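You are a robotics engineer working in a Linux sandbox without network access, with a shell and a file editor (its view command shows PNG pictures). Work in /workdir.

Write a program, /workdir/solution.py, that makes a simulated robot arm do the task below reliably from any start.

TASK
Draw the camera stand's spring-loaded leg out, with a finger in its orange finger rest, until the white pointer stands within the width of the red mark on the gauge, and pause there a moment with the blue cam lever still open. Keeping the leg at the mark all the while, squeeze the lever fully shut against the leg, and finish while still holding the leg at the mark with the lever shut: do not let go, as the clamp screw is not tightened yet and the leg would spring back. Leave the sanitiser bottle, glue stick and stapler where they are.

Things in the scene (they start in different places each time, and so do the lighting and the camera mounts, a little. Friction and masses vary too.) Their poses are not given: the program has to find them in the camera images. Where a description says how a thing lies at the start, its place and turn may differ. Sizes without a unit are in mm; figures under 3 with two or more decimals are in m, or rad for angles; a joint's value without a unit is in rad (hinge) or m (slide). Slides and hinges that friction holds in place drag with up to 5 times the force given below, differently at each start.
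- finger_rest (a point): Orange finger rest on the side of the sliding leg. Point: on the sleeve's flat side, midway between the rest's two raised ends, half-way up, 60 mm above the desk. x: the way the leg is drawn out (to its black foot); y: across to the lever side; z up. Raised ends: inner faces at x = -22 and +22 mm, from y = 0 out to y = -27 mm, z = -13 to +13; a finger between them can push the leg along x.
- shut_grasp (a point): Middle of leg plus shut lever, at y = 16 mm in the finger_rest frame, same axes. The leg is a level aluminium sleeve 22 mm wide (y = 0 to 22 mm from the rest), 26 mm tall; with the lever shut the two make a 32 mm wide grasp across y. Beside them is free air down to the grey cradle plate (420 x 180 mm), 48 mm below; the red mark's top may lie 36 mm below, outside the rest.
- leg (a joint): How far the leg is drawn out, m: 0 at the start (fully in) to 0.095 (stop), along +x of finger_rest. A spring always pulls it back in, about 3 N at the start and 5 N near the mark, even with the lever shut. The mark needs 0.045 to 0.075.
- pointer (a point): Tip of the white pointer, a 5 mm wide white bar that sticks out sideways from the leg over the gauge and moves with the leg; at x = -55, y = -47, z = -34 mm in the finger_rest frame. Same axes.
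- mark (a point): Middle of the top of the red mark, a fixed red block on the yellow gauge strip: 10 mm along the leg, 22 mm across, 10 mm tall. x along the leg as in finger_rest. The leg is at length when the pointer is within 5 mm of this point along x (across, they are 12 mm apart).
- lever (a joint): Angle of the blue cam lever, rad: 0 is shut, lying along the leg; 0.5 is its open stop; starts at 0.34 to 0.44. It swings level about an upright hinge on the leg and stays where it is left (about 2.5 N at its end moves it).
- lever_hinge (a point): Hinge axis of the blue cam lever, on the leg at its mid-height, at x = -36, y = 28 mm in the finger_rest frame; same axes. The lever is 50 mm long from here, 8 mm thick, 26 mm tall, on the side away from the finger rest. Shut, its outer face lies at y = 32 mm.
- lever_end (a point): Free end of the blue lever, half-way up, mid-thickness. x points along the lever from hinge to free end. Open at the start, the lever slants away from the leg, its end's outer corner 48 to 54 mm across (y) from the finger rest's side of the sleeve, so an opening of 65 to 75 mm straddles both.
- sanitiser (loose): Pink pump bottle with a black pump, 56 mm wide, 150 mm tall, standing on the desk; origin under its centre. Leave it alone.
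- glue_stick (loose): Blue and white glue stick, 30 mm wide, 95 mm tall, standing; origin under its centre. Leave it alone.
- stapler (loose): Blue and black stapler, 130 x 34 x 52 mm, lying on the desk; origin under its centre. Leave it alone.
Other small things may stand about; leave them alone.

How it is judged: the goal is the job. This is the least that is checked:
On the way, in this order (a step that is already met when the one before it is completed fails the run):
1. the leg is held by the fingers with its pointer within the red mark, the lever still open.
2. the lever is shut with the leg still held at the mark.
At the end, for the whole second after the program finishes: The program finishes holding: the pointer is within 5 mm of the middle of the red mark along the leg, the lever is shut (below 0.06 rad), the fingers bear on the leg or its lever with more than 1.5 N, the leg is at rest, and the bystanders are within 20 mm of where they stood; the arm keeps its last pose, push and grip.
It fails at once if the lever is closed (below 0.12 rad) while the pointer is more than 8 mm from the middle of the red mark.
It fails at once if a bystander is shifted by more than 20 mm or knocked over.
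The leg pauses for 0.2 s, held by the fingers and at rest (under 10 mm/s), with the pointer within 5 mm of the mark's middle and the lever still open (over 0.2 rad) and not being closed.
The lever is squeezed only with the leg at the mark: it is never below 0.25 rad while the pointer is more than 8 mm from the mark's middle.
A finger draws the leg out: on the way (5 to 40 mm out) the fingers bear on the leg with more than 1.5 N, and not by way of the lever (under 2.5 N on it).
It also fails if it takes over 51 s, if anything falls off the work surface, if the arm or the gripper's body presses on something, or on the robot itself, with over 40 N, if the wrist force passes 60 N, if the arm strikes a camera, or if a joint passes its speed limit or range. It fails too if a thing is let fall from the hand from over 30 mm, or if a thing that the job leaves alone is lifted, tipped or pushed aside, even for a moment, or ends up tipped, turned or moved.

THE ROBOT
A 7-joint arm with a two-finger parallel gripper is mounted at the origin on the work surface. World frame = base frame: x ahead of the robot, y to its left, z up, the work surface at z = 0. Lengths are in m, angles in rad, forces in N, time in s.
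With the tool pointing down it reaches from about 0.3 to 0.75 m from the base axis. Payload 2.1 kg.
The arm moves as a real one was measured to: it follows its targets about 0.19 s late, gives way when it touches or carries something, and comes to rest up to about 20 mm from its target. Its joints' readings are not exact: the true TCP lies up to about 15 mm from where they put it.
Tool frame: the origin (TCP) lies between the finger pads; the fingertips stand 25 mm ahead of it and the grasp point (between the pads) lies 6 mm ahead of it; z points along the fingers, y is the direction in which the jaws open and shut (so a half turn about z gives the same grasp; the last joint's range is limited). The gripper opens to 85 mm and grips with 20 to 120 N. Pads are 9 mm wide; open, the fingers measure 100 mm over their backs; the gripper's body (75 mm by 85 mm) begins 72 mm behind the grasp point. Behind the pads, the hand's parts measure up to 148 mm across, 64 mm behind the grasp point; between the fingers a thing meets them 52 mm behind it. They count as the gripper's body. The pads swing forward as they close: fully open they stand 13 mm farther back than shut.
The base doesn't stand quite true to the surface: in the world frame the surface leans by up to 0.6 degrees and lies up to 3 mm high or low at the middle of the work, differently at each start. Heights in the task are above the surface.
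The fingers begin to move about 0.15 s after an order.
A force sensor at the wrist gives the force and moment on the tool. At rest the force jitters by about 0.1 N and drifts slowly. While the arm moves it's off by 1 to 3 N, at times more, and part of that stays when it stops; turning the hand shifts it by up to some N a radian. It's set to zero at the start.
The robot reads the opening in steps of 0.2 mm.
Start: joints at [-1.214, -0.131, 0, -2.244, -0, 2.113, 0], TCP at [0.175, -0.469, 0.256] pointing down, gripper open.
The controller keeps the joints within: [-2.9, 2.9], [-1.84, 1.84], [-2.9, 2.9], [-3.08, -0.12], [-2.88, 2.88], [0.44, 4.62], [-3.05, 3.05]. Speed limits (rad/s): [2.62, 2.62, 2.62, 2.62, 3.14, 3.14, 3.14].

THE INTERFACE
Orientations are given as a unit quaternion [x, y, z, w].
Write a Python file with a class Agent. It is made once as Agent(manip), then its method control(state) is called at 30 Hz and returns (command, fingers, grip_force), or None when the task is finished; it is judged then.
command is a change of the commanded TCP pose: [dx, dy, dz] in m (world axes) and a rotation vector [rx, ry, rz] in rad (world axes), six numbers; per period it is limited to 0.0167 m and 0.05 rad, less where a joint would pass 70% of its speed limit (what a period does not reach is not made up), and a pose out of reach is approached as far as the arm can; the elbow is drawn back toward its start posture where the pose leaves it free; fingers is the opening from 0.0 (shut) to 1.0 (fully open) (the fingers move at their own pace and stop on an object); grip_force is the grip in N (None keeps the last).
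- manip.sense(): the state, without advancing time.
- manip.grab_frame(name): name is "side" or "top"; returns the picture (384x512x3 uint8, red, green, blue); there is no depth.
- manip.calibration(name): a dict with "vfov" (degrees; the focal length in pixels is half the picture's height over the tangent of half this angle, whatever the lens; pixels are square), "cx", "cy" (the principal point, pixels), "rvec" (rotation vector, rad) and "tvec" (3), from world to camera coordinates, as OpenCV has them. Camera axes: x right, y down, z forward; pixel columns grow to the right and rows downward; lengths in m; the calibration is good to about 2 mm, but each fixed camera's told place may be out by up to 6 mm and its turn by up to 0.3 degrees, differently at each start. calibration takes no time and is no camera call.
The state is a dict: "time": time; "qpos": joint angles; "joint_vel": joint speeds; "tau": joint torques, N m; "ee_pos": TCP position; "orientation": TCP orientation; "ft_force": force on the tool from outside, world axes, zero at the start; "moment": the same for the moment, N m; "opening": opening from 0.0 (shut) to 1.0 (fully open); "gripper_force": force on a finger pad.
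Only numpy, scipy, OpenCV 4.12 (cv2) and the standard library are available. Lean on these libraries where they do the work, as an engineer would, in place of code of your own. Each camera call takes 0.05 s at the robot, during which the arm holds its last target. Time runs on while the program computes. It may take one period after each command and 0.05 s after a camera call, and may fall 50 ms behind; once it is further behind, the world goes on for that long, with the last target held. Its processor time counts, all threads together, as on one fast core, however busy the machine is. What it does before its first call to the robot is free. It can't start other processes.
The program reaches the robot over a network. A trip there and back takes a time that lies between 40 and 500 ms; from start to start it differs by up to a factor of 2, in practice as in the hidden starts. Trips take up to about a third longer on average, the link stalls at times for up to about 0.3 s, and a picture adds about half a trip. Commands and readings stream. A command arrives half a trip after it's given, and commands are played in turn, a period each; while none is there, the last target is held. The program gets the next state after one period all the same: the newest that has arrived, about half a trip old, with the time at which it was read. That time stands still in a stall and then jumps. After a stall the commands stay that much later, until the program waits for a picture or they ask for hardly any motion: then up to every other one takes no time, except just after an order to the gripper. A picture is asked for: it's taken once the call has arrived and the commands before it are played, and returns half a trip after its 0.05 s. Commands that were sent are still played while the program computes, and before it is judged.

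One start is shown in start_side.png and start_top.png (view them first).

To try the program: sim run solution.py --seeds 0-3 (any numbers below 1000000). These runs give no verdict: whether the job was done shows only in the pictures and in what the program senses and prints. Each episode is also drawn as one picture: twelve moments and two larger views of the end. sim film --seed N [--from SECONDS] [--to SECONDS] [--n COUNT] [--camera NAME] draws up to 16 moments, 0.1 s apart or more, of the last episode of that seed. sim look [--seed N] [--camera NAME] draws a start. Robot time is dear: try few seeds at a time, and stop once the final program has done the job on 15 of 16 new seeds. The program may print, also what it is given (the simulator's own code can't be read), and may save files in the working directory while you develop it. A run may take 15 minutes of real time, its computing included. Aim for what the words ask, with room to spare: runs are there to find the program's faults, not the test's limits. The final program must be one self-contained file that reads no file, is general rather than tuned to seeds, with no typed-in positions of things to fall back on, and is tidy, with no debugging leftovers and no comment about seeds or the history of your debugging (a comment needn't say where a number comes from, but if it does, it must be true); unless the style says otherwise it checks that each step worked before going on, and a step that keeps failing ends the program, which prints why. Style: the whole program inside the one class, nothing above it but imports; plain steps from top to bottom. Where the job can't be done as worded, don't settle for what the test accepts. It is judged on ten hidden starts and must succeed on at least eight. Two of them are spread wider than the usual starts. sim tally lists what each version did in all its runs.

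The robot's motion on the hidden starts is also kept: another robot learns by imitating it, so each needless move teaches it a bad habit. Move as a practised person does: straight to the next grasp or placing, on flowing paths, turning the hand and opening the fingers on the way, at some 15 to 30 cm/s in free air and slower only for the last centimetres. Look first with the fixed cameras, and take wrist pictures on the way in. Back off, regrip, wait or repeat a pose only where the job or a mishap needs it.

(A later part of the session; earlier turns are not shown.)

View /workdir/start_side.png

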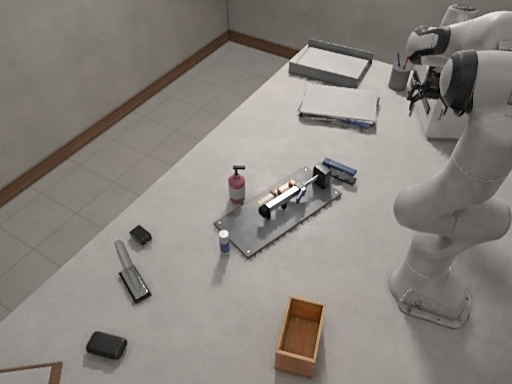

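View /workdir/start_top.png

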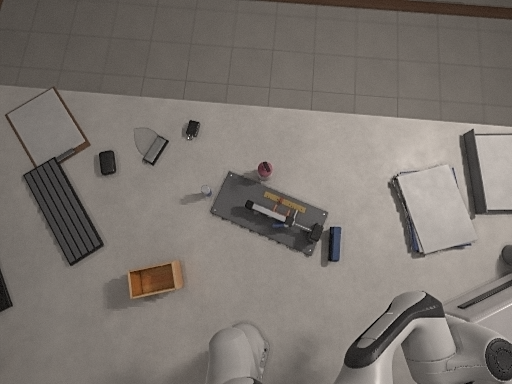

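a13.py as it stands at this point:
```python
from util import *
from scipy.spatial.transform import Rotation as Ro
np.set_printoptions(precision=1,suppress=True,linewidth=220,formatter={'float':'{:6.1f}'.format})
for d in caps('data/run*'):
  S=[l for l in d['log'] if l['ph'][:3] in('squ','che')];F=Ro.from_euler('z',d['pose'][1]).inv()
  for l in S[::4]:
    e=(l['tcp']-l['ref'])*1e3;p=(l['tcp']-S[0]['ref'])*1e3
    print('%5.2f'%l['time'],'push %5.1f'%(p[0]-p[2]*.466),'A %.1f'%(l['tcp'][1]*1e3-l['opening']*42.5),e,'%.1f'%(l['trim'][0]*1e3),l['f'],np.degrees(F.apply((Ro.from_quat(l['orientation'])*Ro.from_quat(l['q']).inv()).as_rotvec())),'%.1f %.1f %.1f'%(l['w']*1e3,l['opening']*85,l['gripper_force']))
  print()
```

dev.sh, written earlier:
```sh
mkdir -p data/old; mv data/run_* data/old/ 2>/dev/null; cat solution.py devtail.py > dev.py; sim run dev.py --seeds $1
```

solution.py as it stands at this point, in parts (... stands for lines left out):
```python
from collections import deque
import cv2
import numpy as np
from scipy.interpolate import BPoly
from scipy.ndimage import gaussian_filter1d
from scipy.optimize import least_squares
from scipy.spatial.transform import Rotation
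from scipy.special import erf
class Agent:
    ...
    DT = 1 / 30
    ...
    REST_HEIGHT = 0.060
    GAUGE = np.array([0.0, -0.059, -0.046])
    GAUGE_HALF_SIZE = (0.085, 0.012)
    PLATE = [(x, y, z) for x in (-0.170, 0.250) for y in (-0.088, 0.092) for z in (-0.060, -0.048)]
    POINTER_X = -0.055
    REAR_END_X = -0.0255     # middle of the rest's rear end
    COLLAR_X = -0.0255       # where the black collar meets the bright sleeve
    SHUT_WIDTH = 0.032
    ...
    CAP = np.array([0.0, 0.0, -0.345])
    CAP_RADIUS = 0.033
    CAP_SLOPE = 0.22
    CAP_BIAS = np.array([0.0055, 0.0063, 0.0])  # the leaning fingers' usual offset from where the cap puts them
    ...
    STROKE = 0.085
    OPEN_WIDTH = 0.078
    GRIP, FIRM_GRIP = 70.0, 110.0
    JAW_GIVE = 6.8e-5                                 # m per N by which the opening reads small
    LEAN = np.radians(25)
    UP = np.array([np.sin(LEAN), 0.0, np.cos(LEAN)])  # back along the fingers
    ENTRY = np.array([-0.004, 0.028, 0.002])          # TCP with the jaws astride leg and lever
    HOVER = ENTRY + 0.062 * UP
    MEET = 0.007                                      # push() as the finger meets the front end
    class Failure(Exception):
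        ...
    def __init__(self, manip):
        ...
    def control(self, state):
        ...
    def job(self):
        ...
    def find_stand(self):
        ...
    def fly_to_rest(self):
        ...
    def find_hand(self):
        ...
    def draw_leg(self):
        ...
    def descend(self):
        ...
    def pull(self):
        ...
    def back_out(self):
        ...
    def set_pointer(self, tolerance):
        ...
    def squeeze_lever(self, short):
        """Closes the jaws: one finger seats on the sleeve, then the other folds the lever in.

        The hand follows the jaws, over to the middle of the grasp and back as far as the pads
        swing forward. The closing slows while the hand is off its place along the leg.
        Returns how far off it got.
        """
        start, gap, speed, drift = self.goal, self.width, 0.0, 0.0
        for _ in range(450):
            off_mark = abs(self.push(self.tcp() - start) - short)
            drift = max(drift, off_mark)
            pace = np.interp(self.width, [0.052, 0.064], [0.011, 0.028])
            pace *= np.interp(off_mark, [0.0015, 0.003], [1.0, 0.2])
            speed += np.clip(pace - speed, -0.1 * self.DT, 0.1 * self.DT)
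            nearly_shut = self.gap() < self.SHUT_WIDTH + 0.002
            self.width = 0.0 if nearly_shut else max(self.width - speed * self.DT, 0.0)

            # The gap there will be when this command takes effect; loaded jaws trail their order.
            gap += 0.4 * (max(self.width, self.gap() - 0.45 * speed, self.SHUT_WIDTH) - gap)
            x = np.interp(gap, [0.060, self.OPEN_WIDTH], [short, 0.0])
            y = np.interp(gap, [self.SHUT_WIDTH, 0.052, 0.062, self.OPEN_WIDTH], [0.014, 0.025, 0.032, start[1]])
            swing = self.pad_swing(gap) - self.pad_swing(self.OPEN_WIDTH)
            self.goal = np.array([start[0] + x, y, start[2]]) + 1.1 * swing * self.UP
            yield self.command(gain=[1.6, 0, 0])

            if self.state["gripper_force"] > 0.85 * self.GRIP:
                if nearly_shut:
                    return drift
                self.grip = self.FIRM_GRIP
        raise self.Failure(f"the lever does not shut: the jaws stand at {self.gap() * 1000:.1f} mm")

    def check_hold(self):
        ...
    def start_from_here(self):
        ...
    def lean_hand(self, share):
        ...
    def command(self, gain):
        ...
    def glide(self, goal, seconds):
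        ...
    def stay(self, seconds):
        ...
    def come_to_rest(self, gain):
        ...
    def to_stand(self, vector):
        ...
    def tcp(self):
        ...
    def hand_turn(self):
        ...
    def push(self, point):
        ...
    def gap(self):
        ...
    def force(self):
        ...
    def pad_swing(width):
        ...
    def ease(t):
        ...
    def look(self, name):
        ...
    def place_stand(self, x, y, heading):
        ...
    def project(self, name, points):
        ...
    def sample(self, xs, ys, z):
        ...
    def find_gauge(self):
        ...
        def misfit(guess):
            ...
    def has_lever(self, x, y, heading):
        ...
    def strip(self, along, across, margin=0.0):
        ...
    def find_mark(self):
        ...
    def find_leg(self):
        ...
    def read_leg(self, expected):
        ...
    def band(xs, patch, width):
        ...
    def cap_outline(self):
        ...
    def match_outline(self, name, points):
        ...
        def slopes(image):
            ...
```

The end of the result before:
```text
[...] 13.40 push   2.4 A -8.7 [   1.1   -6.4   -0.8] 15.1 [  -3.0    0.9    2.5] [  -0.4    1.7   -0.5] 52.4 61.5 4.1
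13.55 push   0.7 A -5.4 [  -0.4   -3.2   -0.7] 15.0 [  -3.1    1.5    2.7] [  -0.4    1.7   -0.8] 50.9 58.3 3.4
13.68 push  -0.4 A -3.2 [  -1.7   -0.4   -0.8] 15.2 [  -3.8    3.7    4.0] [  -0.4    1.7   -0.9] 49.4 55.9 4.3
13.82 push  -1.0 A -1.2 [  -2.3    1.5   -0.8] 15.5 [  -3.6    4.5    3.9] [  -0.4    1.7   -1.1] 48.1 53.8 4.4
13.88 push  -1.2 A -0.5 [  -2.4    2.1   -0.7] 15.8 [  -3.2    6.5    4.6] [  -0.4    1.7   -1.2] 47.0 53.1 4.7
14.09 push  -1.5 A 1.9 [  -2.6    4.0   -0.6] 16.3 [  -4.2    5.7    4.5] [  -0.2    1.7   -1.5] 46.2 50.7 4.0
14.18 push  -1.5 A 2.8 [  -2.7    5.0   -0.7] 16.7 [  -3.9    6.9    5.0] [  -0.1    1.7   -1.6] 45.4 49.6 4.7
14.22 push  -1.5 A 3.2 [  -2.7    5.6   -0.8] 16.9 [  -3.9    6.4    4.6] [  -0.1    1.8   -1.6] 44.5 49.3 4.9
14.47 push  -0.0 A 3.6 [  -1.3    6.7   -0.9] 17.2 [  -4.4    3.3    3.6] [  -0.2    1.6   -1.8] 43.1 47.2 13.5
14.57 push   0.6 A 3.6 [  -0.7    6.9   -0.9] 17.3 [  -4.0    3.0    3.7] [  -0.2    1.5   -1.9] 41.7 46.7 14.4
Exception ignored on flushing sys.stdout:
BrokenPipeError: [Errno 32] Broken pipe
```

```bash
cd /workdir; python3 - <<'E'
s=open('solution.py').read()
def rep(a,b):
    global s
    assert s.count(a)==1,a
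    s=s.replace(a,b)
rep('''        start, gap, speed, drift = self.goal, self.width, 0.0, 0.0
        for _ in range(450):
            off_mark = abs(self.push(self.tcp() - start) - short)
            drift = max(drift, off_mark)
''','''        # If the pull drew the arm in, the squeeze reverses its joints; their friction would
        # send the hand on along the leg unless that much of the pull is eased off.
        inward = -self.axes.apply([1, 0, 0])[:2] @ self.origin[:2] / np.linalg.norm(self.origin[:2])
        slack = 0.001 + 0.009 * np.clip(inward, 0.0, 0.6)
        start, gap, speed, drift = self.goal, self.width, 0.0, 0.0
        for _ in range(450):
            past_mark = self.push(self.tcp() - start) - short
            drift = max(drift, abs(past_mark))
''')
rep("np.interp(off_mark, [0.0015, 0.003], [1.0, 0.2])","np.interp(abs(past_mark), [0.002, 0.0035], [1.0, 0.2])")
rep("[0.011, 0.028]","[0.012, 0.028]")
rep('''            gap += 0.4 * (max(self.width, self.gap() - 0.45 * speed, self.SHUT_WIDTH) - gap)
            x = np.interp(gap, [0.060, self.OPEN_WIDTH], [short, 0.0])
''','''            before = gap
            gap += 0.4 * (max(self.width, self.gap() - 0.45 * speed, self.SHUT_WIDTH) - gap)
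            self.trim[0] += np.diff(np.interp([before, gap], [0.042, 0.050], [-slack, 0.0]))[0]
            x = np.interp(gap, [0.060, self.OPEN_WIDTH], [short - 0.6 * past_mark, 0.0])
''')
rep("gain=[1.6, 0, 0]","gain=[0.8, 0, 0]")
open('solution.py','w').write(s)
E
bash dev.sh 113 | grep -v drawn; sim run dev.py --seeds 115 | grep -v drawn; sim run dev.py --seeds 1 | grep -v drawn; sim run dev.py --seeds 15 | grep -v drawn; python3 show.py; python3 a13.py > o.txt; head -85 o.txt
```

```text
seed 113: ran (19.21 s, 0.09 s of it while the program computed)
  peaks (forces smoothed over 0.04 s; joint_speed as a share of its limit): {'wrist_N': 7.62, 'joint_speed': 0.47}
  printed:
    t 9.5 short [14.2 14.6 13.6] leg-expected -1.2
    t 11.4 short [1.  1.4 0.8] leg-expected -1.6
    t 16.7 short [1.4 1.8 1.4] leg-expected -2.2
    Holding: pointer -1.5 mm from the mark (at most 2.5 mm while squeezing), jaws at 32.4 mm.
    hand [ 7.9  1.3 -6.1] F [-5.1 -0.1 -3. ]
1 run
seed 115: ran (19.65 s, 0.17 s of it while the program computed)
  peaks (forces smoothed over 0.04 s; joint_speed as a share of its limit): {'wrist_N': 9.0, 'joint_speed': 0.43}
  printed:
    t 10.4 short [15.9 15.7 15.1] leg-expected -0.0
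    t 12.2 short [1.1 1.3 0.3] leg-expected -0.2
    t 17.2 short [1.1 0.7 0.1] leg-expected -0.4
    Holding: pointer -0.6 mm from the mark (at most 2.7 mm while squeezing), jaws at 32.7 mm.
    hand [9.8 8.8 2.1] F [-3.6  0.5 -1. ]
1 run
seed 1: ran (18.84 s, 0.09 s of it while the program computed)
  peaks (forces smoothed over 0.04 s; joint_speed as a share of its limit): {'wrist_N': 13.41, 'joint_speed': 0.63}
  printed:
    t 9.2 short [15.2 14.4 15. ] leg-expected -3.4
    t 10.7 short [0.5 0.3 1.1] leg-expected -3.2
    t 16.7 short [0.3 0.5 0.7] leg-expected -4.8
    Holding: pointer -0.5 mm from the mark (at most 2.5 mm while squeezing), jaws at 31.5 mm.
    hand [14.3  7.2 -7.7] F [-4.8  6.8 11. ]
1 run
seed 15: ran (19.49 s, 0.09 s of it while the program computed)
  peaks (forces smoothed over 0.04 s; joint_speed as a share of its limit): {'wrist_N': 5.58, 'joint_speed': 0.45}
  printed:
    t 10.8 short [11.2 11.  11. ] leg-expected -1.6
    t 12.6 short [ 0.1 -0.1 -1.1] leg-expected -2.0
    t 17.2 short [-0.5 -0.3 -0.7] leg-expected -1.4
    Holding: pointer +0.5 mm from the mark (at most 0.5 mm while squeezing), jaws at 32.2 mm.
    hand [ 7.8 10.  -2.5] F [-5.   0.8  0.7]
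1 run
0 [ 473.2 -222.4   60.0] 96 {'travel': 60.0}
1 [ 608.8 -109.0   60.0] 107 {'travel': 45.0}
2 [ 519.1   31.2   60.0] 114 {'travel': 53.8}
3 [ 627.9  127.8   60.0] 66 {'travel': 61.4}
A y -14.0..-13.0 0 hand [   7.9    1.3   -6.1] squeeze push -1.4..2.2 shut y-16 1.4 z -0.2 9.1 entry off 2.2 1.5 Fin 1.5 F [  -4.5   -0.0   -2.7] gf 27 t [   4.1    6.4   11.4   15.8]
A y -12.3..-11.3 1 hand [   9.8    8.8    2.1] squeeze push -1.8..2.5 shut y-16 2.6 z 2.0 11.6 entry off -0.3 1.4 Fin 1.8 F [  -3.4    0.1   -0.8] gf 21 t [   4.7    7.2   12.2   16.6]
A y -14.3..-13.9 2 hand [  14.3    7.2   -7.7] squeeze push -1.9..0.5 shut y-16 0.6 z 3.3 13.7 entry off 1.2 0.4 Fin 1.6 F [  -4.6    6.7   10.8] gf 15 t [   4.1    6.5   10.7   16.3]
A y -4.3..-3.9 3 hand [   7.8   10.0   -2.5] squeeze push -0.6..0.2 shut y-16 -3.4 z 4.7 14.0 entry off 6.3 -4.1 Fin 1.8 F [  -5.0    1.0    0.8] gf 18 t [   5.1    8.0   12.6   16.8]
11.39 push  -0.0 A -13.9 [  -1.0   -8.9   -2.2] 12.8 [  -4.3    0.4    0.5] [  -0.7    0.7    0.1] 77.9 78.0 2.0
11.49 push  -0.0 A -13.9 [  -1.3   -8.8   -2.6] 12.8 [  -4.7    0.4    0.3] [  -0.7    0.7    0.1] 76.3 78.0 2.0
11.63 push  -0.0 A -13.9 [  -2.0   -8.4   -3.5] 12.8 [  -4.5    0.3    0.3] [  -0.7    0.7    0.1] 73.1 78.0 2.0
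11.78 push   0.0 A -13.9 [  -2.8   -8.0   -4.6] 12.8 [  -4.3    0.3    0.2] [  -0.7    0.7    0.1] 69.3 78.0 2.0
11.90 push  -0.0 A -14.0 [  -3.6   -7.6   -5.6] 12.8 [  -4.4    0.1    0.2] [  -0.7    0.7    0.1] 65.6 78.0 2.0
12.04 push   0.1 A -13.5 [  -3.7   -7.8   -5.5] 12.8 [  -5.3   -2.1   -0.9] [  -0.8    0.8    0.1] 61.9 76.1 2.1
12.18 push   1.0 A -13.1 [  -2.1   -9.0   -4.8] 12.8 [  -5.0   -3.7   -1.6] [  -1.0    0.7    0.1] 58.8 72.6 2.2
12.30 push   1.8 A -12.8 [  -0.6  -10.0   -4.2] 12.7 [  -5.7   -3.2   -0.4] [  -1.1    0.7    0.1] 56.2 69.5 2.0
12.46 push   1.9 A -10.6 [  -0.4   -8.4   -3.7] 12.6 [  -4.3    2.7    2.9] [  -1.1    0.7   -0.1] 54.0 65.1 5.3
12.54 push   1.1 A -8.4 [  -1.6   -6.1   -3.6] 12.6 [  -4.6    1.2    1.4] [  -1.0    0.8   -0.3] 52.1 63.0 3.9
12.68 push   0.3 A -5.6 [  -2.9   -3.3   -3.6] 12.6 [  -4.5    3.0    4.4] [  -1.0    0.9   -0.4] 50.5 59.9 5.7
12.85 push  -0.9 A -2.2 [  -4.7    0.6   -3.6] 12.7 [  -4.0    4.0    3.7] [  -0.9    1.0   -0.7] 48.9 56.4 5.7
12.97 push  -1.4 A -0.3 [  -5.6    2.5   -3.5] 12.9 [  -3.5    4.5    2.9] [  -0.7    1.1   -0.9] 47.6 54.5 5.8
12.97 push  -1.4 A -0.3 [  -5.6    2.6   -3.6] 12.9 [  -3.5    4.5    2.9] [  -0.7    1.1   -0.9] 46.4 54.5 5.8
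13.21 push  -1.4 A 2.4 [  -5.5    4.3   -3.3] 12.8 [  -5.1    4.0    1.8] [  -0.5    1.2   -1.2] 45.2 51.4 10.6
13.38 push   0.2 A 2.6 [  -3.1    5.7   -3.6] 10.4 [  -4.5    2.6    2.3] [  -0.6    1.0   -1.5] 43.6 49.8 17.0
13.47 push   0.5 A 2.6 [  -2.6    6.1   -3.7] 9.9 [  -5.4    3.0    2.5] [  -0.7    0.9   -1.6] 42.0 49.6 16.0
13.64 push   1.1 A 2.6 [  -1.7    5.9   -3.6] 9.7 [  -5.1    2.3    1.4] [  -0.7    0.9   -1.7] 40.4 48.6 19.2
13.72 push   1.5 A 2.7 [  -0.9    5.9   -3.6] 9.4 [  -4.7    1.6    2.4] [  -0.8    0.8   -1.9] 38.8 47.9 22.5
13.90 push   2.0 A 2.8 [  -0.1    5.8   -3.5] 8.7 [  -5.5   -0.4   -1.6] [  -0.9    0.6   -2.2] 37.2 46.3 26.8
14.04 push   2.1 A 2.7 [   0.2    5.8   -3.4] 7.9 [  -5.5   -1.4   -5.8] [  -1.0    0.5   -2.4] 35.6 44.9 23.9
14.18 push   2.1 A 2.8 [   0.2    5.9   -3.4] 7.9 [  -4.8   -0.7   -4.6] [  -1.1    0.5   -2.4] 34.0 43.2 23.9
14.28 push   2.1 A 2.8 [   0.1    6.2   -3.4] 7.8 [  -4.8   -2.3   -3.2] [  -1.1    0.6   -2.4] 32.4 41.8 22.5
14.42 push   2.1 A 2.8 [   0.0    6.2   -3.5] 7.7 [  -4.9   -1.5   -3.1] [  -1.1    0.6   -2.3] 30.8 40.2 20.8
14.55 push   1.9 A 2.8 [  -0.2    6.3   -3.5] 7.5 [  -4.8   -1.6   -3.3] [  -1.2    0.6   -2.3] 29.2 38.5 19.9
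14.71 push   1.4 A 2.8 [  -1.1    6.4   -3.4] 7.4 [  -4.4   -1.1   -5.6] [  -1.2    0.7   -2.3] 27.6 36.6 17.6
14.85 push   0.9 A 2.7 [  -1.7    6.1   -3.4] 7.3 [  -4.9   -1.8   -3.7] [  -1.3    0.7   -2.3] 26.0 35.0 18.0
14.98 push   0.7 A 2.7 [  -2.0    5.4   -3.2] 7.3 [  -4.7   -1.2   -3.2] [  -1.3    0.7   -2.2] 24.4 33.4 17.3
15.12 push   0.6 A 2.7 [  -2.1    4.6   -3.1] 7.3 [  -5.1   -1.5   -3.2] [  -1.3    0.7   -2.2] 0.0 31.7 17.0
15.22 push   0.4 A 2.9 [  -2.3    4.2   -3.0] 7.3 [  -4.1   -0.8   -2.8] [  -1.4    0.8   -2.2] 0.0 30.8 28.0
15.37 push   0.3 A 3.1 [  -2.5    3.8   -2.7] 7.3 [  -4.3    0.0   -3.7] [  -1.4    0.7   -2.3] 0.0 29.4 44.9
15.51 push   0.2 A 3.4 [  -2.6    3.5   -2.6] 7.4 [  -5.0    0.3   -3.1] [  -1.5    0.7   -2.4] 0.0 28.2 62.9
15.66 push   0.2 A 3.6 [  -2.6    3.4   -2.6] 7.5 [  -4.5    0.0   -2.4] [  -1.5    0.6   -2.5] 0.0 27.7 68.9
15.76 push   0.1 A 3.5 [  -2.6    3.4   -2.5] 7.8 [  -4.7    0.1   -2.8] [  -1.5    0.6   -2.5] 0.0 27.7 69.0

12.22 push  -0.0 A -12.0 [  -0.0   -7.0   -0.0] 16.3 [  -4.6   -0.5   -0.6] [   0.3    1.7   -0.6] 77.9 78.0 1.8
12.35 push   0.0 A -12.0 [  -0.2   -6.9   -0.3] 16.3 [  -4.5   -0.4   -0.6] [   0.3    1.7   -0.6] 76.3 78.0 1.8
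12.49 push   0.0 A -12.0 [  -0.8   -6.5   -1.3] 16.3 [  -4.7   -0.3   -0.7] [   0.3    1.7   -0.6] 73.1 78.0 1.8
12.62 push   0.1 A -12.0 [  -1.6   -6.1   -2.4] 16.3 [  -4.4   -0.4   -0.6] [   0.3    1.8   -0.6] 69.3 78.0 1.8
12.73 push   0.1 A -11.9 [  -2.3   -5.7   -3.4] 16.3 [  -4.8   -1.0   -0.4] [   0.3    1.7   -0.6] 65.6 77.8 1.9
12.88 push   0.7 A -11.7 [  -1.6   -6.2   -3.5] 16.3 [  -4.9   -2.7   -0.2] [   0.1    1.7   -0.5] 61.9 75.6 1.9
13.02 push   1.6 A -11.3 [  -0.0   -7.3   -2.7] 16.3 [  -4.8   -2.6    0.2] [  -0.0    1.7   -0.5] 58.8 72.3 1.9
13.16 push   2.2 A -10.4 [   1.2   -7.5   -2.0] 16.1 [  -4.0   -2.3    0.3] [  -0.2    1.7   -0.5] 56.2 68.1 2.0
13.26 push   2.4 A -9.7 [   1.8   -7.2   -1.5] 15.9 [  -4.4   -3.1    1.3] [  -0.3    1.7   -0.5] 54.0 65.3 2.0
13.40 push   2.5 A -8.7 [   2.3   -6.3   -0.9] 15.7 [  -3.1    1.3    2.5] [  -0.4    1.7   -0.5] 52.1 61.5 4.3
13.55 push   0.7 A -5.4 [  -0.6   -2.8   -0.8] 15.5 [  -3.1    1.5    2.7] [  -0.4    1.7   -0.8] 50.5 58.3 3.3
13.68 push  -0.8 A -3.0 [  -3.0    0.0   -0.9] 15.5 [  -3.8    3.8    4.0] [  -0.4    1.7   -1.0] 48.9 55.7 4.1
13.82 push  -1.5 A -1.0 [  -4.2    1.9   -0.9] 15.6 [  -3.6    4.6    3.9] [  -0.4    1.7   -1.1] 47.5 53.6 4.2
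13.88 push  -1.7 A -0.3 [  -4.5    2.5   -0.9] 15.5 [  -3.2    6.6    4.6] [  -0.4    1.7   -1.2] 46.3 52.9 4.6
14.09 push  -1.7 A 2.3 [  -4.5    4.7   -0.8] 14.6 [  -4.7    5.8    4.5] [  -0.2    1.8   -1.5] 45.2 50.3 4.2
14.18 push  -1.5 A 3.3 [  -4.3    6.2   -1.0] 13.4 [  -4.4    6.9    4.9] [  -0.1    1.8   -1.6] 44.0 49.1 5.6
14.22 push  -1.3 A 3.3 [  -3.9    6.9   -1.1] 12.7 [  -4.6    5.3    3.6] [  -0.1    1.8   -1.6] 42.5 48.9 7.9
14.47 push   1.0 A 3.6 [  -0.3    7.0   -1.0] 11.5 [  -4.6    3.0    3.5] [  -0.2    1.6   -1.9] 40.9 46.5 15.2
14.57 push   1.4 A 3.6 [   0.4    7.2   -1.0] 11.2 [  -3.8    2.3    2.9] [  -0.3    1.5   -2.0] 39.3 45.8 16.5
14.76 push   1.6 A 3.6 [   0.8    7.1   -0.9] 11.3 [  -4.5    1.5    0.9] [  -0.4    1.4   -2.2] 37.7 45.1 18.3
14.88 push   1.9 A 3.8 [   1.2    7.2   -0.9] 11.4 [  -4.1   -0.7   -1.3] [  -0.5    1.2   -2.4] 36.1 43.9 20.5
15.00 push   2.2 A 3.8 [   1.7    7.2   -0.8] 11.4 [  -3.7    0.1   -1.9] [  -0.6    1.2   -2.5] 34.5 42.5 19.3
15.09 push   2.1 A 3.7 [   1.6    7.4   -0.9] 11.4 [  -3.6   -0.2   -2.6] [  -0.6    1.2   -2.5] 32.9 41.3 17.7
15.24 push   1.9 A 3.8 [   1.3    7.4   -0.8] 11.3 [  -4.4   -0.6   -1.4] [  -0.7    1.2   -2.6] 31.3 39.5 17.9
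15.40 push   1.8 A 3.8 [   1.2    7.5   -0.9] 11.2 [  -4.0   -0.7   -2.6] [  -0.7    1.2   -2.5] 29.7 37.6 15.8
15.51 push   1.8 A 3.8 [   1.1    7.6   -0.9] 11.0 [  -4.0   -0.7   -1.9] [  -0.8    1.2   -2.5] 28.1 36.2 16.4
15.69 push   1.7 A 3.7 [   1.0    6.7   -0.7] 10.8 [  -3.8   -0.8   -2.4] [  -0.8    1.2   -2.4] 26.5 34.1 14.6
15.82 push   1.6 A 3.8 [   1.0    6.0   -0.6] 10.7 [  -4.3   -1.1   -1.0] [  -0.8    1.2   -2.4] 0.0 32.4 14.5
15.95 push   1.6 A 3.9 [   0.9    5.4   -0.4] 10.5 [  -3.4   -0.3   -0.4] [  -0.8    1.2   -2.3] 0.0 31.0 22.4
16.09 push   1.5 A 4.1 [   0.9    5.0   -0.2] 10.4 [  -3.7    0.3   -2.0] [  -0.8    1.1   -2.4] 0.0 29.8 40.4
16.23 push   1.4 A 4.4 [   0.9    4.7   -0.1] 10.2 [  -3.9    0.2   -2.0] [  -0.9    1.1   -2.5] 0.0 28.7 59.0
16.36 push   1.3 A 4.6 [   0.8    4.6    0.0] 10.0 [  -3.5   -0.2   -1.2] [  -0.9    1.1   -2.6] 0.0 28.0 69.0
16.45 push   1.2 A 4.6 [   0.7    4.6    0.0] 9.9 [  -3.1   -0.1   -1.2] [  -0.9    1.1   -2.6] 0.0 28.0 68.9
16.61 push   1.1 A 4.6 [   0.5    4.6    0.0] 9.8 [  -3.4    0.1   -0.8] [  -0.9    1.1   -2.6] 0.0 28.0 69.0

10.66 push  -0.0 A -14.2 [   0.6   -9.2    1.3] 12.6 [  -4.6   -0.3   -0.1] [  -0.6    0.8    1.5] 77.9 78.0 1.8
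10.81 push   0.0 A -14.2 [   0.4   -9.1    1.0] 12.6 [  -4.8   -0.1   -0.3] [  -0.6    0.8    1.5] 76.3 78.0 1.8
10.92 push   0.0 A -14.2 [  -0.1   -8.8    0.1] 12.6 [  -4.8   -0.3   -0.4] [  -0.6    0.8    1.5] 73.1 78.0 1.8
11.05 push   0.0 A -14.3 [  -0.8   -8.4   -1.0] 12.6 [  -4.6   -0.6   -0.0] [  -0.6    0.8    1.5] 69.3 78.0 1.9
11.21 push   0.0 A -13.7 [  -1.2   -8.3   -1.5] 12.6 [  -5.0   -3.2   -0.3] [  -0.7    0.8    1.5] 65.6 76.1 1.9
11.34 push   0.0 A -13.2 [  -1.3   -8.9   -1.3] 12.6 [  -4.2   -3.4   -0.4] [  -0.9    0.9    1.6] 61.9 72.8 1.9
11.47 push   0.1 A -12.5 [  -1.1   -8.8   -0.7] 12.6 [  -5.3   -3.4   -0.9] [  -1.0    0.9    1.7] 58.8 69.5 2.0
11.61 push   0.1 A -11.4 [  -0.8   -8.1   -0.0] 12.7 [  -3.5    0.3    2.2] [  -1.2    0.9    1.7] 56.2 65.3 4.4
11.72 push  -0.3 A -8.6 [  -1.4   -5.6    0.2] 12.8 [  -4.9    1.7    3.0] [  -0.9    1.0    1.6] 54.0 62.2 5.4
11.82 push  -0.7 A -6.3 [  -2.0   -3.5    0.2] 12.9 [  -4.0    2.0    4.6] [  -0.7    1.0    1.5] 52.1 59.9 6.5
11.95 push  -1.6 A -4.3 [  -3.4   -1.8    0.3] 13.1 [  -4.3    1.1    5.7] [  -0.7    1.0    1.2] 50.6 57.1 8.7
12.13 push  -1.7 A -3.8 [  -3.4   -1.5    0.7] 13.5 [  -4.1    0.7    3.6] [  -1.0    0.9    0.7] 49.4 54.3 11.6
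12.27 push  -1.5 A -3.5 [  -3.0   -0.7    0.7] 13.3 [  -4.5   -0.5    1.2] [  -1.1    0.9    0.3] 47.9 52.4 12.8
12.40 push  -1.3 A -3.5 [  -2.7   -0.2    0.7] 12.6 [  -5.2   -0.7    0.4] [  -1.1    0.8    0.1] 46.3 51.0 12.4
12.54 push  -1.1 A -3.1 [  -2.4    0.2    0.8] 12.1 [  -4.9   -0.9   -0.6] [  -1.2    0.8    0.1] 44.7 49.3 11.9
```

```bash
cd /workdir; sim run solution.py --seeds 200-215 | grep -v -e drawn -e printed; python3 - <<'E'
import cv2,glob,numpy as np
t=[];dif=[]
for s in range(200,216):
    F=cv2.imread(glob.glob('pics/film_*_%d.png'%s)[0]);im=F[675:,:600]
    h=cv2.cvtColor(im,cv2.COLOR_BGR2HSV);m=((h[...,0]>18)&(h[...,0]<32)&(h[...,1]>95)).astype('f4');m[:110]=0;m[300:]=0;m[:,:215]=0;m[:,420:]=0
    _,_,_,(x,y)=cv2.minMaxLoc(cv2.GaussianBlur(m,(0,0),5))
    c=cv2.resize(im[y-40:y+50,x-60:x+60],None,fx=4,fy=4,interpolation=cv2.INTER_CUBIC);cv2.putText(c,str(s),(5,25),0,.8,(0,255,255),2);t.append(c)
    dif.append(cv2.resize(np.hstack([F[60:180,90:210],F[510:630,990:1110]]),None,fx=2,fy=2))
cv2.imwrite('z.png',np.vstack([np.hstack(t[i:i+4]) for i in range(0,16,4)]))
cv2.imwrite('z2.png',np.vstack([np.hstack(dif[i:i+4]) for i in range(0,16,4)]))
E
sim tally | tail -8
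```

View /workdir/z.png

View /workdir/z2.png

```text
seed 200: ran (16.72 s, 0.13 s of it while the program computed)
  peaks (forces smoothed over 0.04 s; joint_speed as a share of its limit): {'wrist_N': 6.58, 'joint_speed': 0.46}
    Holding: pointer -0.5 mm from the mark (at most 0.9 mm while squeezing), jaws at 32.4 mm.
seed 201: ran (17.42 s, 0.07 s of it while the program computed)
  peaks (forces smoothed over 0.04 s; joint_speed as a share of its limit): {'wrist_N': 6.2, 'joint_speed': 0.48}
    Holding: pointer -0.8 mm from the mark (at most 1.4 mm while squeezing), jaws at 32.2 mm.
seed 202: ran (17.73 s, 0.17 s of it while the program computed)
  peaks (forces smoothed over 0.04 s; joint_speed as a share of its limit): {'wrist_N': 8.59, 'joint_speed': 0.45}
    Holding: pointer -0.6 mm from the mark (at most 1.3 mm while squeezing), jaws at 32.5 mm.
seed 203: ran (19.78 s, 0.08 s of it while the program computed)
  peaks (forces smoothed over 0.04 s; joint_speed as a share of its limit): {'wrist_N': 6.49, 'joint_speed': 0.47}
    Holding: pointer -0.4 mm from the mark (at most 1.3 mm while squeezing), jaws at 32.6 mm.
seed 204: ran (18.06 s, 0.2 s of it while the program computed)
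  peaks (forces smoothed over 0.04 s; joint_speed as a share of its limit): {'wrist_N': 5.43, 'joint_speed': 0.51}
    Holding: pointer +0.6 mm from the mark (at most 1.3 mm while squeezing), jaws at 32.6 mm.
seed 205: ran (17.22 s, 0.09 s of it while the program computed)
  peaks (forces smoothed over 0.04 s; joint_speed as a share of its limit): {'wrist_N': 5.83, 'joint_speed': 0.44}
    Holding: pointer +0.4 mm from the mark (at most 1.0 mm while squeezing), jaws at 32.5 mm.
seed 206: ran (19.1 s, 0.2 s of it while the program computed)
  peaks (forces smoothed over 0.04 s; joint_speed as a share of its limit): {'wrist_N': 6.48, 'joint_speed': 0.46}
    Holding: pointer +0.2 mm from the mark (at most 1.3 mm while squeezing), jaws at 32.2 mm.
seed 207: ran (17.09 s, 0.18 s of it while the program computed)
  peaks (forces smoothed over 0.04 s; joint_speed as a share of its limit): {'wrist_N': 6.67, 'joint_speed': 0.47}
    Holding: pointer -0.0 mm from the mark (at most 1.8 mm while squeezing), jaws at 32.3 mm.
seed 208: ran (20.24 s, 0.23 s of it while the program computed)
  peaks (forces smoothed over 0.04 s; joint_speed as a share of its limit): {'wrist_N': 6.96, 'joint_speed': 0.56}
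    Holding: pointer +0.2 mm from the mark (at most 1.3 mm while squeezing), jaws at 32.8 mm.
seed 209: ran (18.78 s, 0.23 s of it while the program computed)
  peaks (forces smoothed over 0.04 s; joint_speed as a share of its limit): {'wrist_N': 5.48, 'joint_speed': 0.46}
    Holding: pointer +1.1 mm from the mark (at most 0.6 mm while squeezing), jaws at 32.4 mm.
seed 210: ran (17.57 s, 0.24 s of it while the program computed)
  peaks (forces smoothed over 0.04 s; joint_speed as a share of its limit): {'wrist_N': 8.16, 'joint_speed': 0.67}
    Holding: pointer -0.0 mm from the mark (at most 1.5 mm while squeezing), jaws at 33.0 mm.
seed 211: ran (17.77 s, 0.17 s of it while the program computed)
  peaks (forces smoothed over 0.04 s; joint_speed as a share of its limit): {'wrist_N': 7.12, 'joint_speed': 0.47}
    Holding: pointer +0.6 mm from the mark (at most 2.4 mm while squeezing), jaws at 32.2 mm.
seed 212: ran (16.0 s, 0.12 s of it while the program computed)
  peaks (forces smoothed over 0.04 s; joint_speed as a share of its limit): {'wrist_N': 6.51, 'joint_speed': 0.44}
    Holding: pointer -1.7 mm from the mark (at most 1.6 mm while squeezing), jaws at 31.9 mm.
seed 213: ran (18.1 s, 0.16 s of it while the program computed)
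  peaks (forces smoothed over 0.04 s; joint_speed as a share of its limit): {'wrist_N': 6.53, 'joint_speed': 0.44}
    Holding: pointer +0.0 mm from the mark (at most 0.9 mm while squeezing), jaws at 32.4 mm.
seed 214: ran (18.75 s, 0.12 s of it while the program computed)
  peaks (forces smoothed over 0.04 s; joint_speed as a share of its limit): {'wrist_N': 7.73, 'joint_speed': 0.44}
    Holding: pointer -1.0 mm from the mark (at most 2.6 mm while squeezing), jaws at 32.6 mm.
seed 215: ran (17.31 s, 0.12 s of it while the program computed)
  peaks (forces smoothed over 0.04 s; joint_speed as a share of its limit): {'wrist_N': 7.55, 'joint_speed': 0.48}
    Holding: pointer -1.7 mm from the mark (at most 3.1 mm while squeezing), jaws at 32.7 mm.
16 run
version 15, dev.py: 1 runs, on seeds 14; peak wrist force 28 N, highest fall 0 mm, largest shift of a thing to be left alone 0 mm
version 16, dev.py: 3 runs, on seeds 0-1,30; peak wrist force 9 N, highest fall 0 mm, largest shift of a thing to be left alone 0 mm
version 17, solution.py: 16 runs, on seeds 100-115; peak wrist force 9 N, highest fall 0 mm, largest shift of a thing to be left alone 0 mm
version 18, dev.py: 2 runs, on seeds 113,115; peak wrist force 0 N, highest fall 0 mm, largest shift of a thing to be left alone 0 mm
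version 19, dev.py: 2 runs, on seeds 113,115; peak wrist force 9 N, highest fall 0 mm, largest shift of a thing to be left alone 0 mm
version 20, dev.py: 4 runs, on seeds 0-1,113,115; peak wrist force 12 N, highest fall 0 mm, largest shift of a thing to be left alone 0 mm
version 21, dev.py: 4 runs, on seeds 1,15,113,115; peak wrist force 13 N, highest fall 0 mm, largest shift of a thing to be left alone 0 mm
version 22, solution.py as it stands: 16 runs, on seeds 200-215; peak wrist force 9 N, highest fall 0 mm, largest shift of a thing to be left alone 0 mm
Traceback (most recent call last):
  File "<stdin>", line 7, in <module>
cv2.error: OpenCV(4.12.0) /io/opencv/modules/imgproc/src/resize.cpp:4208: error: (-215:Assertion failed) !ssize.empty() in function 'resize'
```

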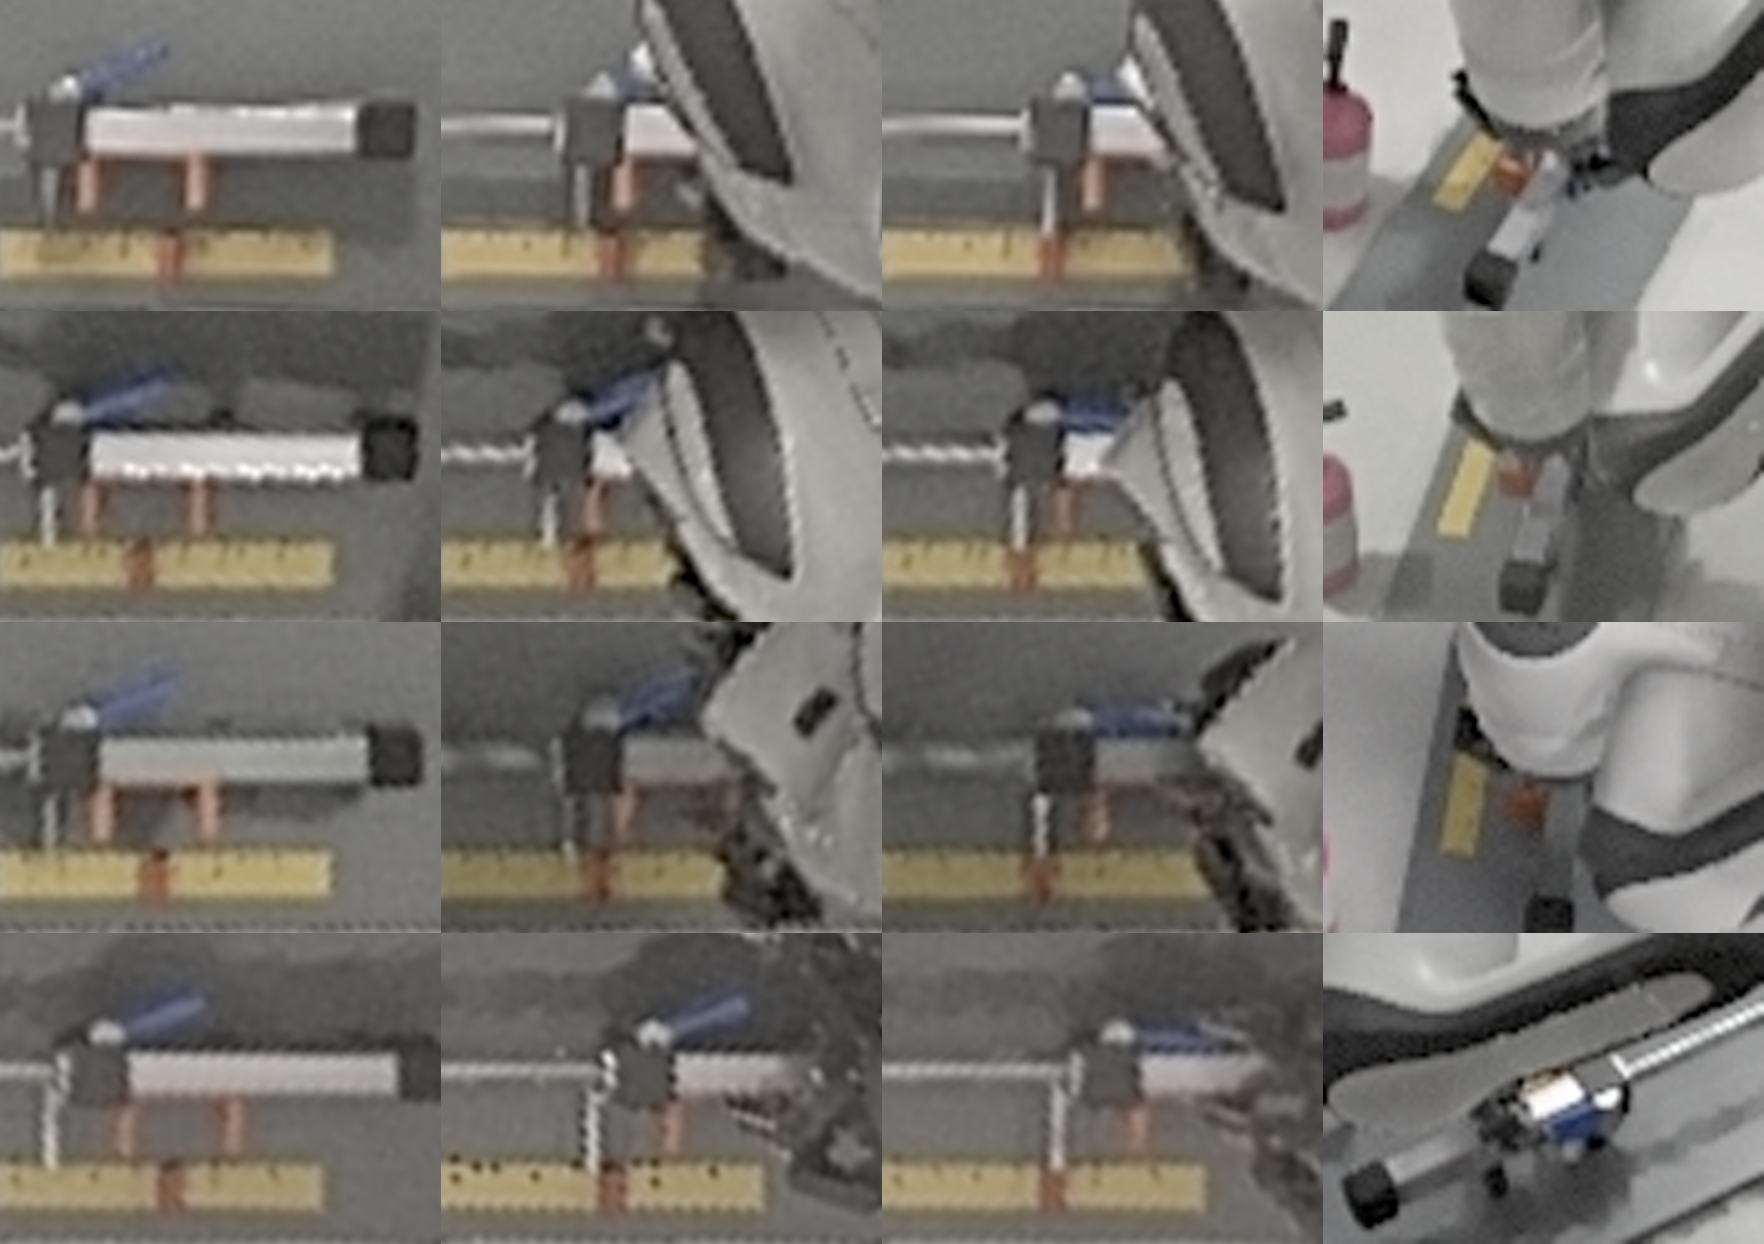

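```text
The path /workdir/z2.png does not exist. Please provide a valid path.
```

```bash
cd /workdir; python3 - <<'E'
import cv2,glob,numpy as np
t=[]
for s in range(200,216):
    im=cv2.imread(glob.glob('pics/film_*_%d.png'%s)[0])[675:,:600]
    f=im.astype('f4');m=np.clip(f[...,1]-f[...,0]-18,0,30)[130:285,225:410]
    _,_,_,(x,y)=cv2.minMaxLoc(cv2.GaussianBlur(m,(0,0),5));x+=225;y+=130
    c=cv2.resize(im[y-40:y+50,x-60:x+60],None,fx=4,fy=4,interpolation=cv2.INTER_CUBIC);cv2.putText(c,str(s),(5,25),0,.8,(0,255,255),2);t.append(c)
cv2.imwrite('z.png',np.vstack([np.hstack(t[i:i+4]) for i in range(0,16,4)]))
E
sim tally | cut -c1-170; grep -n -i -E "seed|open\(|print" solution.py
```

View /workdir/z.png

```text
versions 1-10: 36 runs
version 11, dev.py: 6 runs, on seeds 20-25; peak wrist force 9 N, highest fall 0 mm, largest shift of a thing to be left alone 0 mm
version 12, dev.py: 1 runs, on seeds 14; peak wrist force 28 N, highest fall 0 mm, largest shift of a thing to be left alone 0 mm
version 13, dev.py: 1 runs, on seeds 14; peak wrist force 43 N, highest fall 0 mm, largest shift of a thing to be left alone 0 mm
version 14, dev.py: 4 runs, on seeds 30-33; peak wrist force 9 N, highest fall 0 mm, largest shift of a thing to be left alone 0 mm
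version 15, dev.py: 1 runs, on seeds 14; peak wrist force 28 N, highest fall 0 mm, largest shift of a thing to be left alone 0 mm
version 16, dev.py: 3 runs, on seeds 0-1,30; peak wrist force 9 N, highest fall 0 mm, largest shift of a thing to be left alone 0 mm
version 17, solution.py: 16 runs, on seeds 100-115; peak wrist force 9 N, highest fall 0 mm, largest shift of a thing to be left alone 0 mm
version 18, dev.py: 2 runs, on seeds 113,115; peak wrist force 0 N, highest fall 0 mm, largest shift of a thing to be left alone 0 mm
version 19, dev.py: 2 runs, on seeds 113,115; peak wrist force 9 N, highest fall 0 mm, largest shift of a thing to be left alone 0 mm
version 20, dev.py: 4 runs, on seeds 0-1,113,115; peak wrist force 12 N, highest fall 0 mm, largest shift of a thing to be left alone 0 mm
version 21, dev.py: 4 runs, on seeds 1,15,113,115; peak wrist force 13 N, highest fall 0 mm, largest shift of a thing to be left alone 0 mm
version 22, solution.py as it stands: 16 runs, on seeds 200-215; peak wrist force 9 N, highest fall 0 mm, largest shift of a thing to be left alone 0 mm
68:            print(f"Stopped: {why}.")
81:        print(f"Holding: pointer {-short * 1000:+.1f} mm from the mark (at most {drift * 1000:.1f} mm "
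```

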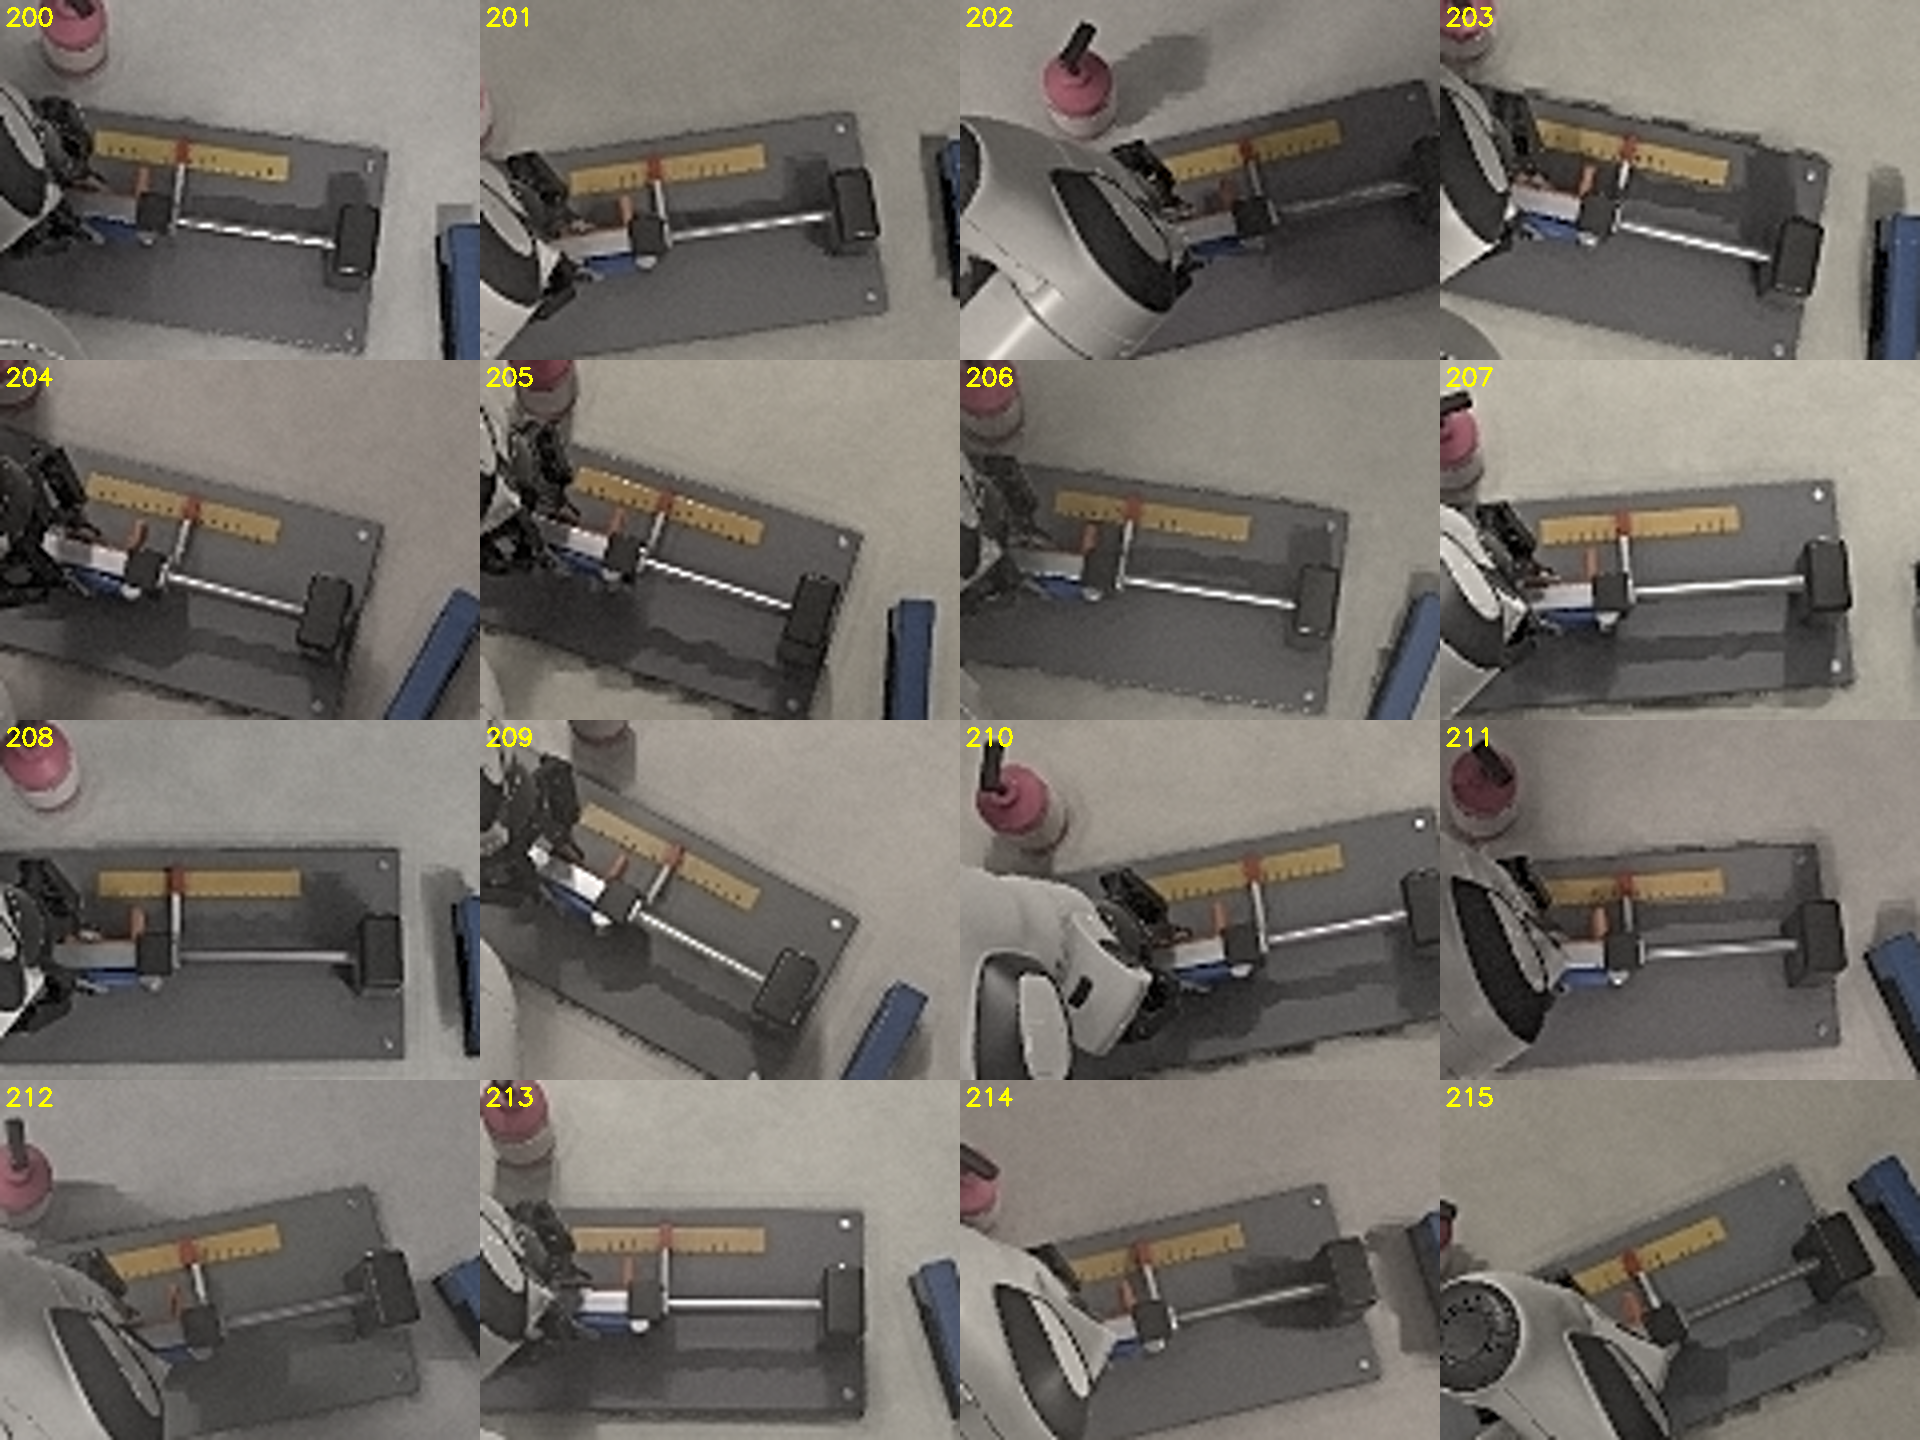

